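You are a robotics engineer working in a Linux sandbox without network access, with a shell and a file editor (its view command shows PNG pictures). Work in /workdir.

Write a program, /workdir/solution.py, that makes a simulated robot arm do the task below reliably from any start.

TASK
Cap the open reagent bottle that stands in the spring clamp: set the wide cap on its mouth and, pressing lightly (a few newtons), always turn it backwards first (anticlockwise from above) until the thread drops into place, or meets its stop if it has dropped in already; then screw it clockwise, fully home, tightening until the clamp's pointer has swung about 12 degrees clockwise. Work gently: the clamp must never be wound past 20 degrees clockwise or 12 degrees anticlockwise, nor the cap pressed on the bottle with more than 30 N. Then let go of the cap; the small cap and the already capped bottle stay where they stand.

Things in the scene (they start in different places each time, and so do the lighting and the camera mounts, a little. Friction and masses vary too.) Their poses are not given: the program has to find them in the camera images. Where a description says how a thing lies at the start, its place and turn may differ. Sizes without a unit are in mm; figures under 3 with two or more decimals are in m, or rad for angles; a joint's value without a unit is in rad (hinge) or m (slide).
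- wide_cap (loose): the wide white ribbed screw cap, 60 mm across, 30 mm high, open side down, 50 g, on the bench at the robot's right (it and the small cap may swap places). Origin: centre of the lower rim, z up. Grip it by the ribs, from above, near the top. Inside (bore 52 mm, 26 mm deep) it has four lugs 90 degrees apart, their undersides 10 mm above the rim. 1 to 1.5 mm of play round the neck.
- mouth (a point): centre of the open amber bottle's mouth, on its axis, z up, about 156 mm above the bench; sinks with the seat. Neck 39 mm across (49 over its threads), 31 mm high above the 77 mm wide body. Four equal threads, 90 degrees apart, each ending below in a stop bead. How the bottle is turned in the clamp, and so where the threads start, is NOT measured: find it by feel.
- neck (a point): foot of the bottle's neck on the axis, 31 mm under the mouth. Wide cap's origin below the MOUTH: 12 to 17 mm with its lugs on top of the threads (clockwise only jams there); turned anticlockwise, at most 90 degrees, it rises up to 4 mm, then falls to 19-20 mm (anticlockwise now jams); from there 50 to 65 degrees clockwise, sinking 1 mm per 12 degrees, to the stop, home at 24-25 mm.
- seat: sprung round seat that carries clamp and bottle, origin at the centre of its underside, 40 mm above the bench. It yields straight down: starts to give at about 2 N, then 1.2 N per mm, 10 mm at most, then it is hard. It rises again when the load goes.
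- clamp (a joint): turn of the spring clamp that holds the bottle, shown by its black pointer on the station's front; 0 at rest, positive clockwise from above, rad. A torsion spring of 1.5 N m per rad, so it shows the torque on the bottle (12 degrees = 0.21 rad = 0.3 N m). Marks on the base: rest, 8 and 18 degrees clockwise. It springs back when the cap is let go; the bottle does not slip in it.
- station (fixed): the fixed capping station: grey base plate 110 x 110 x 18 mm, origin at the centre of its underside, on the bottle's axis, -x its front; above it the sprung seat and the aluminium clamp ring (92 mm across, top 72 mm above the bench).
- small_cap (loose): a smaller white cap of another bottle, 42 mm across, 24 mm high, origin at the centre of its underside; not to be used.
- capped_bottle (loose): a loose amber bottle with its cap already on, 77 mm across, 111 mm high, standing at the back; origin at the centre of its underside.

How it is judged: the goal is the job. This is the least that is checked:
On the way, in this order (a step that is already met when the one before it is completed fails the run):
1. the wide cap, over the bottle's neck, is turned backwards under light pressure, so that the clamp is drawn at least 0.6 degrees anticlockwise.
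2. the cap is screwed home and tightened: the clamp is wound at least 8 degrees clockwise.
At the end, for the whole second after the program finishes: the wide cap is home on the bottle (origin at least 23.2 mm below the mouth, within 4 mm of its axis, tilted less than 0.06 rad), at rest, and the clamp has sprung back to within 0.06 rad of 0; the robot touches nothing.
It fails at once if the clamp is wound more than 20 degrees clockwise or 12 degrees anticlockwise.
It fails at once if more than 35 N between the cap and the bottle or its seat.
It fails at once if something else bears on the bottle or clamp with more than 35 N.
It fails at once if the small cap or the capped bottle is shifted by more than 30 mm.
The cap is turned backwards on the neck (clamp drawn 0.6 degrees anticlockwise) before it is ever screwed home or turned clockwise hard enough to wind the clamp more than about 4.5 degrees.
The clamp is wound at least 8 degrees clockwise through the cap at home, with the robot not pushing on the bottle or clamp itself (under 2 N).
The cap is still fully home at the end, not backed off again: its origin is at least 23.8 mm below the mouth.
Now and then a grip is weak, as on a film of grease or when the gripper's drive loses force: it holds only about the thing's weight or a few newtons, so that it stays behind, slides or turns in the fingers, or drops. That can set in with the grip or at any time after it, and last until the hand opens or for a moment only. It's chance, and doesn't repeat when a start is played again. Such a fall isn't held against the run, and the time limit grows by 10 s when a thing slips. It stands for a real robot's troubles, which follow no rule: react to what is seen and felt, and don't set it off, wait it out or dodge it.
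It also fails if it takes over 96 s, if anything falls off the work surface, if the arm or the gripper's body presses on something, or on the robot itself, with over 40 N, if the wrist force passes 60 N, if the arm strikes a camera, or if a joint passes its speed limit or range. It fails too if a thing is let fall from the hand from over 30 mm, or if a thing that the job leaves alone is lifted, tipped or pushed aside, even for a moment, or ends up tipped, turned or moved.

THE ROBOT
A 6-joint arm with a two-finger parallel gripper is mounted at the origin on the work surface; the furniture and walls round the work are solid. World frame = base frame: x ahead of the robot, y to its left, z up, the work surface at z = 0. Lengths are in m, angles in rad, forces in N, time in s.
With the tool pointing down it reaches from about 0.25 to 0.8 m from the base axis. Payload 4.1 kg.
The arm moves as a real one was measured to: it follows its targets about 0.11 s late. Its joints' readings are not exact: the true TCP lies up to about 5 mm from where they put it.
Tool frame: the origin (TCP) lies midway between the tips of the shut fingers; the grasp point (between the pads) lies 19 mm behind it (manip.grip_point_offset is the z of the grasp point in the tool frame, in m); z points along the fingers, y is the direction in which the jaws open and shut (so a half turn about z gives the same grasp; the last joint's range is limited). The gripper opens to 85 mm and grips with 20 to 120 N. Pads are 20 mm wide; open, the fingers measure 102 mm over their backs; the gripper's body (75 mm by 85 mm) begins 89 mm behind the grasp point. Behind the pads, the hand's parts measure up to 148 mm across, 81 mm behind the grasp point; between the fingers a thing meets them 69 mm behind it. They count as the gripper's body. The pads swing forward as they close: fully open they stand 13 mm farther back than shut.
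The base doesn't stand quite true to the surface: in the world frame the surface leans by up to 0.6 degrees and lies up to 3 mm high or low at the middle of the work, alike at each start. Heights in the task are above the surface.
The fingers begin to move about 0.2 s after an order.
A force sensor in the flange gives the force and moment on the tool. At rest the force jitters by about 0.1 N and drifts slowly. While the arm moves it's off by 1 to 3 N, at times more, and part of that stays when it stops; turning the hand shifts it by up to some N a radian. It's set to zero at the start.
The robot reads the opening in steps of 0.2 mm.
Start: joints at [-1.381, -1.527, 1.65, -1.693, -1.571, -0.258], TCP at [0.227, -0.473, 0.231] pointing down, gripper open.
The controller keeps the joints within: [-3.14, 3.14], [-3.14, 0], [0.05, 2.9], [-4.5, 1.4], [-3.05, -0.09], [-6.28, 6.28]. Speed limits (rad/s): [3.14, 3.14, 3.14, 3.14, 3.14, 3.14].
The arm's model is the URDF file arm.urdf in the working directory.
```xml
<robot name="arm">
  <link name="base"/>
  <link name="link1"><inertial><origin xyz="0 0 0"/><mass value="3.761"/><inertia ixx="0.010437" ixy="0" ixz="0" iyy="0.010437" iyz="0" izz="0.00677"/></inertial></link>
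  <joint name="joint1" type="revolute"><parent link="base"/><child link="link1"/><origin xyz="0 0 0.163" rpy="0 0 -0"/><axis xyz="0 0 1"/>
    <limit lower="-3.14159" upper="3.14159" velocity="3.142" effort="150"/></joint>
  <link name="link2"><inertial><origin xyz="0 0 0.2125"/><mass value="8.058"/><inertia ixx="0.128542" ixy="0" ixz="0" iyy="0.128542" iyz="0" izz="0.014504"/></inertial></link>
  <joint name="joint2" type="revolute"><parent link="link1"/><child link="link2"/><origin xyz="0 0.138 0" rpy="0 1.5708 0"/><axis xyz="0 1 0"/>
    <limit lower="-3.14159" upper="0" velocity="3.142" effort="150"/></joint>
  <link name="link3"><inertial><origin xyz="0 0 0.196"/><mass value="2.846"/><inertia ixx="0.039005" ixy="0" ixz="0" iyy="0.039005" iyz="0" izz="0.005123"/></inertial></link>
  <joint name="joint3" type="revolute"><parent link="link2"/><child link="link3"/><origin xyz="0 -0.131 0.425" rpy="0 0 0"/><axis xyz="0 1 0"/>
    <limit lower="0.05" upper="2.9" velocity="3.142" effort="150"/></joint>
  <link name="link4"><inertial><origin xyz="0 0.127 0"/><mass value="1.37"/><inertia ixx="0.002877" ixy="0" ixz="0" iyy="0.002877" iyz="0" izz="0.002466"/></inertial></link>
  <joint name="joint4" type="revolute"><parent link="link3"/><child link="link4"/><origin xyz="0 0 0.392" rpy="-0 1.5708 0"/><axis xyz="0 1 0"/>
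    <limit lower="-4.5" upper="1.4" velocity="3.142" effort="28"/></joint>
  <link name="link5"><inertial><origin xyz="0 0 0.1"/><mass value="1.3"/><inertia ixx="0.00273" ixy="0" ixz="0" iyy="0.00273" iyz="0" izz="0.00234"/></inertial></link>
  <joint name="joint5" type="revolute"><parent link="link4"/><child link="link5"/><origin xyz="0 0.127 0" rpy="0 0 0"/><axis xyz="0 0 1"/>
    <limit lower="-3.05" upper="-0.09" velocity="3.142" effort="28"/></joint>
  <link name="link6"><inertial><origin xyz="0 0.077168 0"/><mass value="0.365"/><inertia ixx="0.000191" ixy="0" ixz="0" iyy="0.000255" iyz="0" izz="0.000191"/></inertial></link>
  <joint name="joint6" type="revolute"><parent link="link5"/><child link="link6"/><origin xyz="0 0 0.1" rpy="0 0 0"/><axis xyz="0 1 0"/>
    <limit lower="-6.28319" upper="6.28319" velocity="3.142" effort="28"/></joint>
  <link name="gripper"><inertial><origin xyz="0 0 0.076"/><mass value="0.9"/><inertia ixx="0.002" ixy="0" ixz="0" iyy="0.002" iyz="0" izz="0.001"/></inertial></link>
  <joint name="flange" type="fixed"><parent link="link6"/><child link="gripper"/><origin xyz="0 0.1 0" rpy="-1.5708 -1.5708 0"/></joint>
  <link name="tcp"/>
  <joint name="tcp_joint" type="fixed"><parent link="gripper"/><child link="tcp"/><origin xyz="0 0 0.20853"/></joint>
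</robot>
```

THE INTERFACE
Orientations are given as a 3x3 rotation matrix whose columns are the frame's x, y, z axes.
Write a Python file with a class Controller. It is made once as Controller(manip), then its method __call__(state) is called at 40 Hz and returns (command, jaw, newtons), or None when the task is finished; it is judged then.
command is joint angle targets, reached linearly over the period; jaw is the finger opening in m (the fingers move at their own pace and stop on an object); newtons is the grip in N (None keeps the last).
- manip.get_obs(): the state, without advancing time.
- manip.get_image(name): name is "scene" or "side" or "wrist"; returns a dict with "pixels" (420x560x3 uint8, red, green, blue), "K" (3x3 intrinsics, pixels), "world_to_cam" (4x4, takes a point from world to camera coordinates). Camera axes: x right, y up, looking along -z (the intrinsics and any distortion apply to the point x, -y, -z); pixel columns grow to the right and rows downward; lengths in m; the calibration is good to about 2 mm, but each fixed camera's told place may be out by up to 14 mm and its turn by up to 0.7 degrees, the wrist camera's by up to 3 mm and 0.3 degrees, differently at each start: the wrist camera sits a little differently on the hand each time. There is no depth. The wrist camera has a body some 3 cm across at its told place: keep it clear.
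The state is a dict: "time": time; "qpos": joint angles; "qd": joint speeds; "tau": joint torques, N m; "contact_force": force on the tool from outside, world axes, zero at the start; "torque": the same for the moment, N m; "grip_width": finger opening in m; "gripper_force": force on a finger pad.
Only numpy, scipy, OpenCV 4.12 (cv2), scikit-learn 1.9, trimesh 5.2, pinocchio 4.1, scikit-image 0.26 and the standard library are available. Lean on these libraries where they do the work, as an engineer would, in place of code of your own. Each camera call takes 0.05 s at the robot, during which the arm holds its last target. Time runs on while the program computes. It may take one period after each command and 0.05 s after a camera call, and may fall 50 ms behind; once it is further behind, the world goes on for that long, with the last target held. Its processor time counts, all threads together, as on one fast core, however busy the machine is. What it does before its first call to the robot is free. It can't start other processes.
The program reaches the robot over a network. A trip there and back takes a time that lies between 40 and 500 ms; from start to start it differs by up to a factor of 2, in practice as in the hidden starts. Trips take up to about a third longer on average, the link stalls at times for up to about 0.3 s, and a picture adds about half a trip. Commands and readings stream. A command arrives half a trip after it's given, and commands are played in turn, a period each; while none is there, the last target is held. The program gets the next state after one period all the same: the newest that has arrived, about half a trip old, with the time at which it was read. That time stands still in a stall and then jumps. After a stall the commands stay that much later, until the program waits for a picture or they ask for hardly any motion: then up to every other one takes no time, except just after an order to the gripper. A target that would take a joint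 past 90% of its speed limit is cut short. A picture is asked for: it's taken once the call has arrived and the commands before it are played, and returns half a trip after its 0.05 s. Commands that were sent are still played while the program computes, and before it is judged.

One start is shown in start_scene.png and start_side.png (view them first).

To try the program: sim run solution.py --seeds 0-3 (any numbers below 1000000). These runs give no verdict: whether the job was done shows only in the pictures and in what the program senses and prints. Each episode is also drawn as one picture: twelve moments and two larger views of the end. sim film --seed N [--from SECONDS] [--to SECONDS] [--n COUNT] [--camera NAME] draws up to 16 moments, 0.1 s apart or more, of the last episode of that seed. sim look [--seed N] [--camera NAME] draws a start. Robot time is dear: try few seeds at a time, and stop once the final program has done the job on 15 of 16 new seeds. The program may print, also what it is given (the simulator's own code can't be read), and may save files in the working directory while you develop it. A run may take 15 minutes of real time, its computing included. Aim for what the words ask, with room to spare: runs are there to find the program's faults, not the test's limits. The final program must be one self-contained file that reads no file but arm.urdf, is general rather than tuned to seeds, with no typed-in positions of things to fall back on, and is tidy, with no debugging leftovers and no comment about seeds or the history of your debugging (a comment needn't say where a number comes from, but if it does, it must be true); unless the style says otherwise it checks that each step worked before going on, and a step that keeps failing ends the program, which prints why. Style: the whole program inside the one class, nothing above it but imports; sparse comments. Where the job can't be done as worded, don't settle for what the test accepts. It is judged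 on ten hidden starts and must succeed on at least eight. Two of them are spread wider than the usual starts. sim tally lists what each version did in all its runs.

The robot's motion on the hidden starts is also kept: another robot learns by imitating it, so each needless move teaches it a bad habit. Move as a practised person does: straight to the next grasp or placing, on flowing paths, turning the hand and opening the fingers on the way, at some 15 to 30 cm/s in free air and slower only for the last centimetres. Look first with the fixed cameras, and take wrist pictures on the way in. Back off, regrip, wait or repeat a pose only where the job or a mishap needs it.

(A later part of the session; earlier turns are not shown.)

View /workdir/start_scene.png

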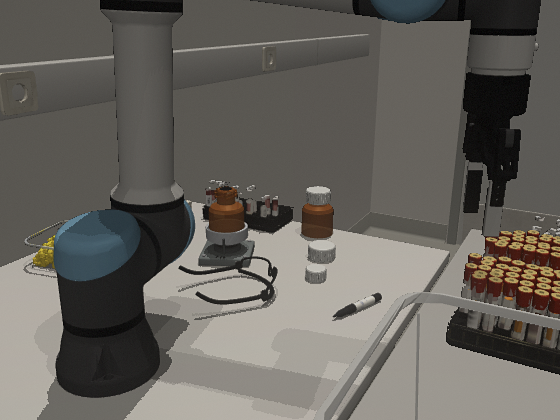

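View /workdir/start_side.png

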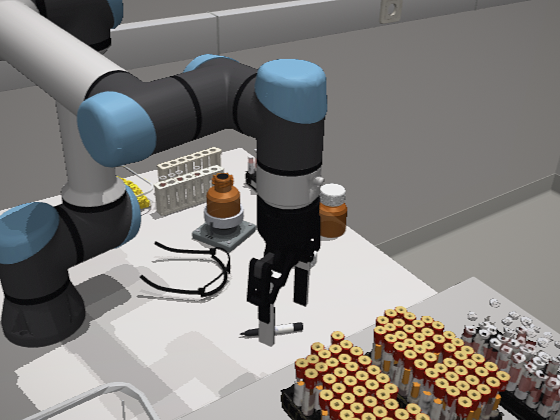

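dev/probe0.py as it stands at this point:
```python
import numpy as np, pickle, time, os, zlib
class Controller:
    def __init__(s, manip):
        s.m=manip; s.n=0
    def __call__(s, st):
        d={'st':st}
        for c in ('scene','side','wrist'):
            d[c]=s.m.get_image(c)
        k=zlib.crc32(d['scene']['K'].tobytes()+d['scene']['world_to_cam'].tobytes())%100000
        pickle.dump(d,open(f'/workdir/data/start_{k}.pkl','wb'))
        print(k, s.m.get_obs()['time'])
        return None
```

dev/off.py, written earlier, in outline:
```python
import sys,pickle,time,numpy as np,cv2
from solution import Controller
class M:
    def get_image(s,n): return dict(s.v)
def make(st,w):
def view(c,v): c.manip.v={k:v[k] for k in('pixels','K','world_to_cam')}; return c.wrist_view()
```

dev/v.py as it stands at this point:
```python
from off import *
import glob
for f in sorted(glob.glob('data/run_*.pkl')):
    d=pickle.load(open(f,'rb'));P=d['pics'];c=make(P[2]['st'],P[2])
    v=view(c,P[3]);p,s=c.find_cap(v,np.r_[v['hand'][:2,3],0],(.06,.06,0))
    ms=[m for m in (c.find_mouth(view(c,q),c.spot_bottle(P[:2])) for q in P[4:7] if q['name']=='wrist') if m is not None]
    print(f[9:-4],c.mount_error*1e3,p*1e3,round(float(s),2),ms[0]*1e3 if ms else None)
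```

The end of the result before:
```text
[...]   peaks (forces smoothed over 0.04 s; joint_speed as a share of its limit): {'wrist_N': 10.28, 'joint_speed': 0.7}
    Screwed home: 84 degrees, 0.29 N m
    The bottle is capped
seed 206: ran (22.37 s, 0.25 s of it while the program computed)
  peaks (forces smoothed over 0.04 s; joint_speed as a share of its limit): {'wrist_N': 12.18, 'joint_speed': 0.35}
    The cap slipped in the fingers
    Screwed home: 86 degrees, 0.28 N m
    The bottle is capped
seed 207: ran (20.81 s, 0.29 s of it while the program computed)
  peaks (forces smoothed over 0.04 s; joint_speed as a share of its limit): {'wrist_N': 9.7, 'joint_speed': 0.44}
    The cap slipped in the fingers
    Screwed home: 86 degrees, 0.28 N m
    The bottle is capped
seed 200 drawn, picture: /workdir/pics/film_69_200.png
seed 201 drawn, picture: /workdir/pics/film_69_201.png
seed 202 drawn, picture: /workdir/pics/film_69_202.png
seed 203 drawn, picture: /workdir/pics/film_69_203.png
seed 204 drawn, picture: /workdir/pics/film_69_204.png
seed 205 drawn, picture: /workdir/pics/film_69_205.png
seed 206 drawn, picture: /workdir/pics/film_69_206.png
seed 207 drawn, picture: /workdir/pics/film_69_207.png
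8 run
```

```bash
cd /workdir; sim film --seed 201 --from 12.9 --to 14.4 --n 4 --camera wrist; sim film --seed 205 --from 0.5 --to 9 --n 16 --camera side
```

View /workdir/pics/film_69_206.png

```text
picture: /workdir/pics/part_0_201.png
picture: /workdir/pics/part_1_205.png
```

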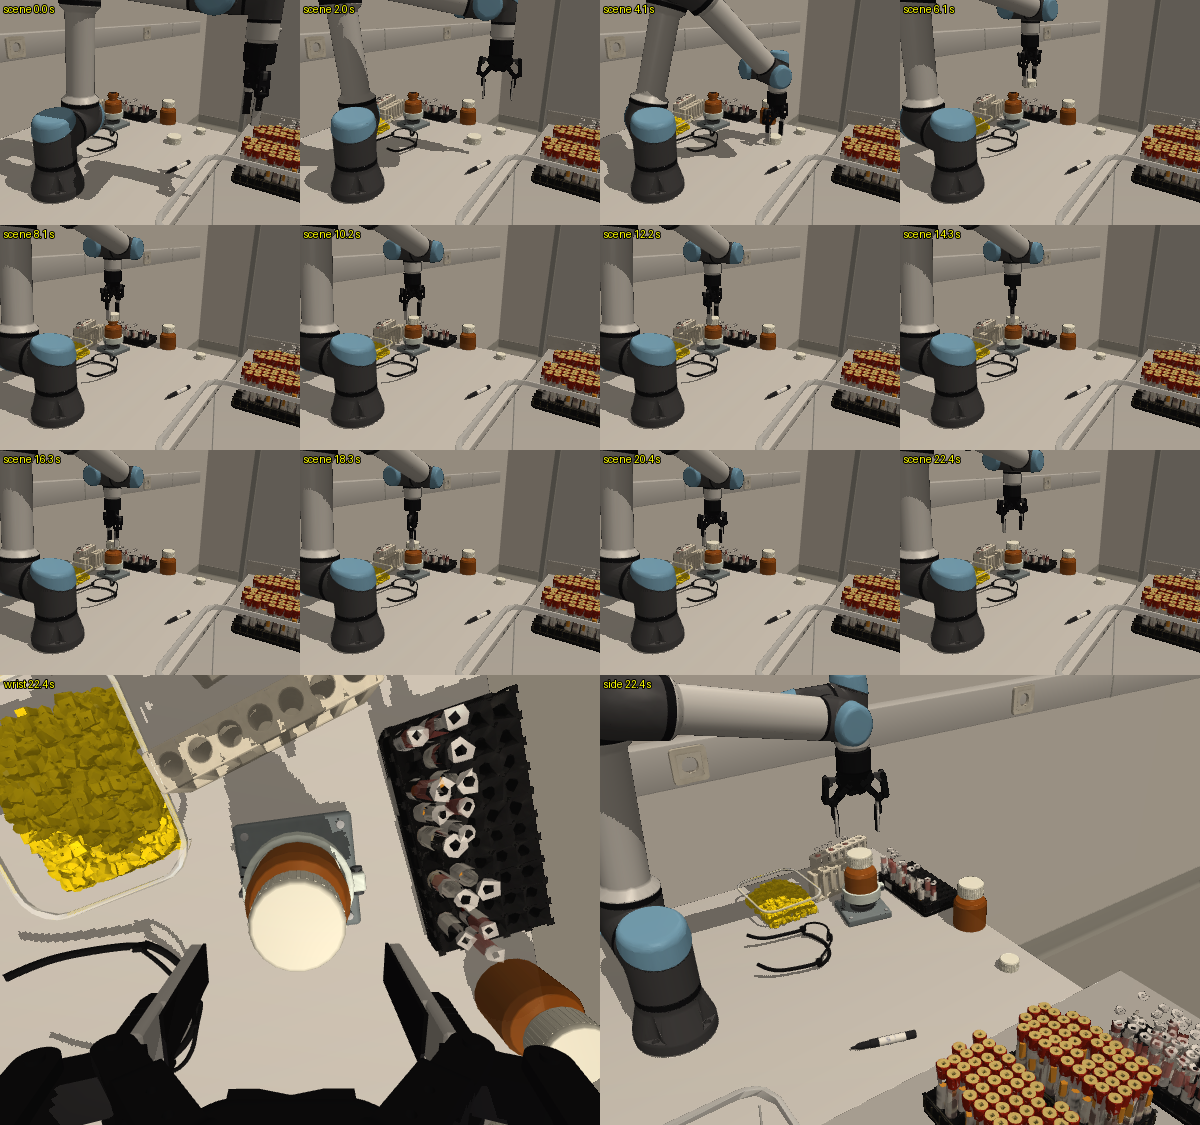

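View /workdir/pics/part_0_201.png

View /workdir/pics/part_1_205.png

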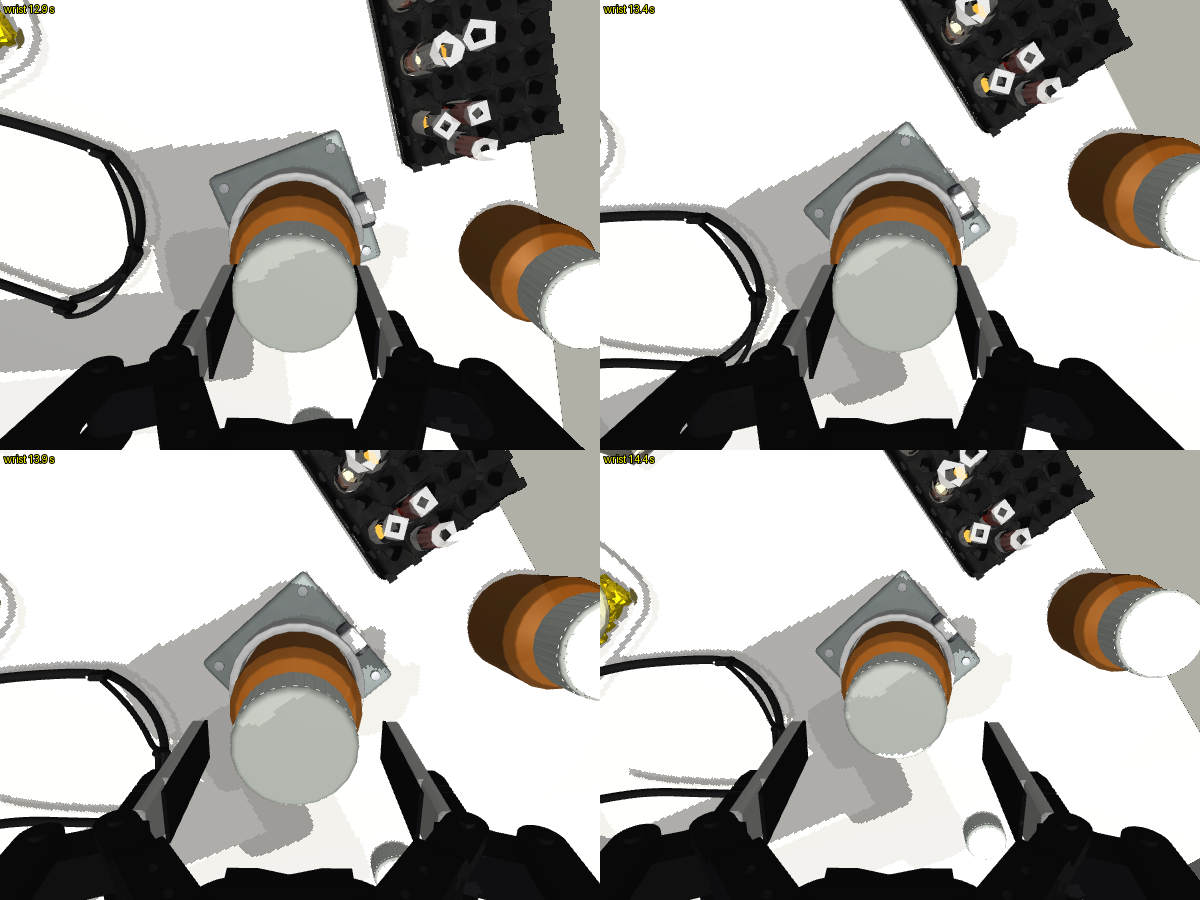

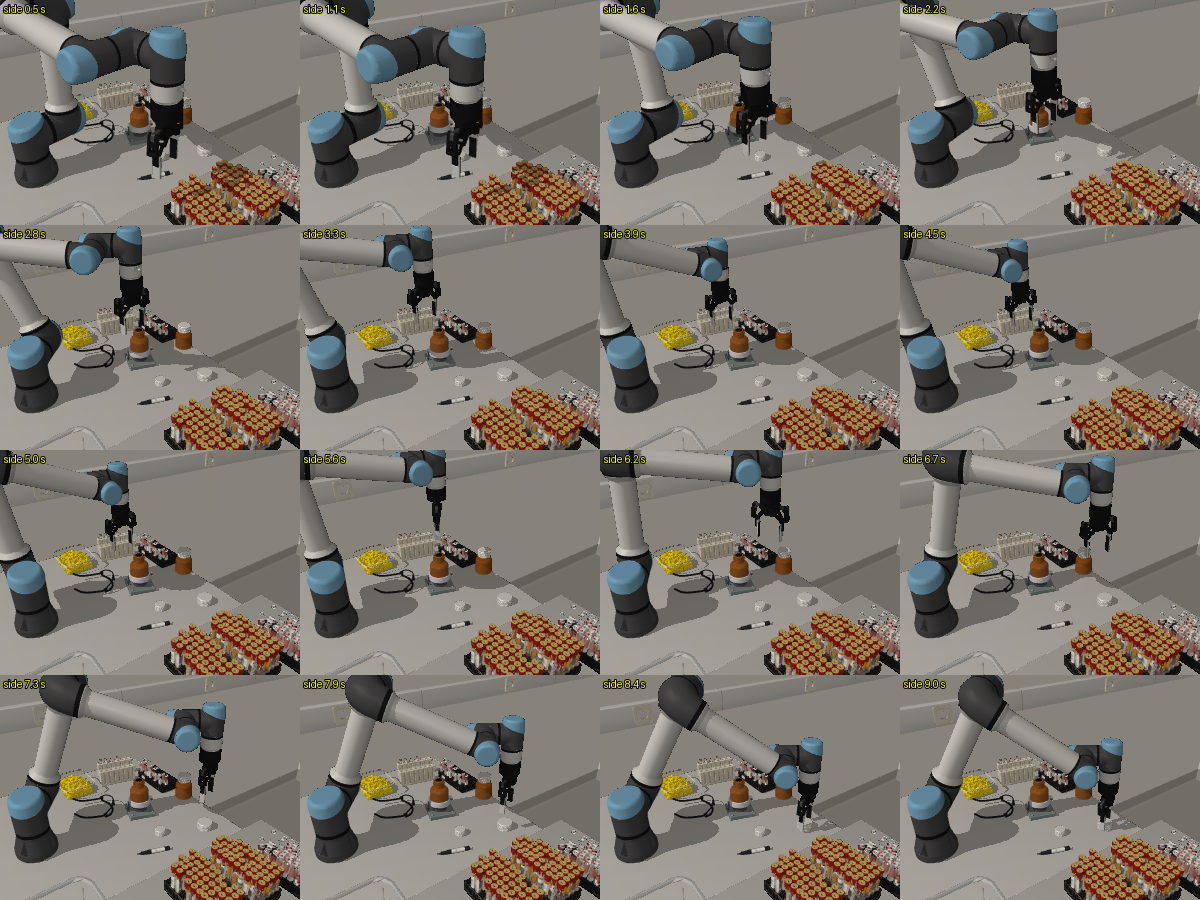

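```bash
cd /workdir; sim run dev/probe0.py --seeds 205,300-322 | grep -v -e peaks -e printed | paste - - | awk '{print $2,$6}' | tr '\n' ' '; cat > dev/v.py <<'E'
from off import *
import glob
for f in sorted(glob.glob('data/start_*.pkl')+glob.glob('data/run_*.pkl')):
    d=pickle.load(open(f,'rb'))
    if 'pics' in d:
        if int(f[9:-4]) in ids: continue
        d=dict(scene=d['pics'][0],side=d['pics'][1],wrist=d['pics'][2],st=d['pics'][2]['st'])
    c=make(d['st'],d['wrist']);b=c.spot_bottle([d['scene'],d['side']]);cs=c.spot_caps(d['scene'],.03,.03)
    print(f[5:-4],(b[:2]*1e3).round(),*[f'{s:.2f} {(p*1e3).round()}' for s,p in cs[:3]],'LOW' if cs[0][0]-cs[1][0]<.3 else '')
E
python dev/v.py
```

```text
205: 30156 300: 35858 301: 33476 302: 13824 303: 54022 304: 65979 305: 63117 306: 50960 307: 48105 308: 85456 309: 4187 310: 2852 311: 99490 312: 79587 313: 142 314: 1254 315: 81061 316: 47009 317: 97374 318: 19975 319: 93243 320: 57608 321: 44486 322: 70039 run  run_12924 [490.  92.] 1.10 [582. -80.] 0.95 [283.  12.] 0.82 [470. 148.] LOW
run_17244 [565. -20.] 1.35 [ 607. -213.] 0.96 [272.  53.] 0.94 [306.   8.] 
run_27857 [433. 107.] 1.63 [ 454. -124.] 0.98 [437. -73.] 0.93 [390. -35.] 
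run_4794 [521.  65.] 1.41 [420. -98.] 1.14 [437. 130.] 0.96 [280.  65.] LOW
run_54305 [486.  59.] 1.61 [ 468. -152.] 0.90 [407. 114.] 0.79 [254.  28.] 
run_56106 [466.  40.] 1.59 [ 529. -168.] 0.91 [268.  33.] 0.89 [437. 104.] 
run_76960 [485. 123.] 1.05 [ 594. -100.] 0.82 [280.  50.] 0.80 [355. 119.] LOW
run_80736 [410. 146.] 1.47 [ 505. -150.] 0.96 [446. -53.] 0.94 [455.   7.] 
run_87382 [480. -30.] 1.61 [ 532. -246.] 0.95 [ 306. -250.] 0.84 [272.  30.] 
run_91484 [467. 185.] 1.49 [ 632. -246.] 0.85 [288.  20.] 0.83 [ 283. -198.] 
start_1254 [440. 169.] 1.44 [509. -85.] 1.03 [378. -33.] 0.96 [398.  38.] 
start_131 [431.  66.] 1.54 [ 522. -190.] 0.84 [255.  -4.] 0.82 [374. -58.] 
start_13410 [463.  46.] 1.71 [ 540. -232.] 1.06 [437. 119.] 0.90 [287.  66.] 
start_13824 [460. 121.] 1.71 [ 562. -216.] 0.83 [ 396. -305.] 0.82 [252.  49.] 
start_142 [476. 136.] 1.54 [ 544. -232.] 0.89 [ 325. -356.] 0.86 [ 295. -210.] 
start_19975 [428.  -7.] 1.63 [ 536. -196.] 0.96 [393.  82.] 0.89 [244.  33.] 
start_25868 [426. 125.] 1.56 [ 592. -262.] 0.94 [415. -22.] 0.81 [480. -50.] 
start_2852 [431. 117.] 1.49 [ 502. -270.] 1.03 [386. -43.] 0.93 [265. -12.] 
start_30156 [440.  -7.] 0.88 [425. 100.] 0.82 [464.  24.] 0.79 [242.  90.] LOW
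start_33476 [515. -60.] 1.23 [ 574. -268.] 1.12 [388.  92.] 0.88 [278.  48.] LOW
start_33516 [499. 109.] 1.63 [ 438. -145.] 0.92 [266.  57.] 0.86 [487. 192.] 
start_35858 [465. 190.] 1.39 [ 422. -168.] 0.88 [295. -19.] 0.80 [442.  17.] 
start_40032 [473.  31.] 1.75 [482. -92.] 0.94 [435. 112.] 0.92 [276.  40.] 
start_4187 [478.  88.] 1.47 [ 547. -126.] 0.99 [272. 115.] 0.87 [465. 166.] 
start_44486 [395. 130.] 1.53 [ 575. -153.] 0.99 [262.  24.] 0.82 [472. 117.] 
start_47009 [480. 112.] 1.39 [ 511. -192.] 0.79 [ 316. -308.] 0.77 [ 316. -414.] 
start_48105 [485. -15.] 1.27 [ 434. -255.] 0.73 [352.  99.] 0.70 [ 280. -338.] 
start_50960 [480.  35.] 1.48 [ 532. -209.] 0.81 [260.  58.] 0.79 [398.  93.] 
start_51944 [471.  65.] 1.67 [ 574. -140.] 1.00 [454. 156.] 0.88 [278.  74.] 
start_54022 [489.  66.] 1.32 [ 418. -280.] 0.90 [255.  30.] 0.88 [498.  77.] 
start_57608 [453. -27.] 1.68 [ 430. -182.] 0.82 [ 404. -307.] 0.78 [360.  77.] 
start_59890 [456. 178.] 1.65 [ 510. -253.] 0.95 [280.  30.] 0.77 [ 313. -250.] 
start_59932 [441. -54.] 1.49 [ 656. -205.] 0.86 [454. 140.] 0.84 [294.  77.] 
start_6201 [499. 131.] 1.59 [ 434. -105.] 0.85 [260.  45.] 0.76 [ 364. -288.] 
start_6241 [485. 116.] 1.32 [ 586. -133.] 0.94 [254.  38.] 0.90 [ 430. -280.] 
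start_63117 [370. 155.] 1.70 [438. -27.] 0.88 [385.  90.] 0.85 [ 498. -324.] 
start_65979 [420. 170.] 1.54 [ 543. -280.] 0.93 [479.  -9.] 0.79 [387. -58.] 
start_70039 [444. 142.] 1.37 [ 602. -124.] 1.11 [443. -53.] 0.99 [316. -12.] LOW
start_79587 [495. -45.] 1.57 [ 550. -270.] 0.97 [282.  10.] 0.87 [487.  28.] 
start_81061 [515.  85.] 1.45 [ 570. -285.] 0.78 [ 302. -275.] 0.76 [417. 117.] 
start_85456 [447. 104.] 1.49 [ 624. -175.] 0.85 [327.  82.] 0.85 [284. -54.] 
start_93036 [414.  39.] 1.42 [ 434. -106.] 0.79 [ 314. -350.] 0.74 [ 482. -350.] 
start_93243 [475. 141.] 1.50 [ 487. -237.] 0.89 [312.  66.] 0.88 [ 358. -289.] 
start_97374 [530. -65.] 1.58 [ 488. -290.] 0.90 [ 376. -294.] 0.88 [ 500. -345.] 
start_98606 [446.  81.] 1.52 [ 539. -298.] 0.99 [347. -79.] 0.97 [ 565. -345.] 
start_99490 [550.  70.] 1.49 [ 524. -210.] 0.83 [297. 107.] 0.79 [ 349. -402.]
```

```bash
cd /workdir; cat > dev/v.py <<'E'
from off import *
T=[]
for f in ('start_30156','run_12924','run_76960','start_33476'):
    d=pickle.load(open(f'data/{f}.pkl','rb'))
    if 'pics' in d: d=dict(scene=d['pics'][0],side=d['pics'][1])
    T.append(np.hstack([cv2.resize(d['scene']['pixels'][170:310,190:430,::-1],None,fx=3.5,fy=3.5,interpolation=cv2.INTER_CUBIC),cv2.resize(d['side']['pixels'][170:310,190:430,::-1],None,fx=3.5,fy=3.5,interpolation=cv2.INTER_CUBIC)]))
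cv2.imwrite('pics/v.png',np.vstack(T))
E
python dev/v.py
```

View /workdir/pics/v.png

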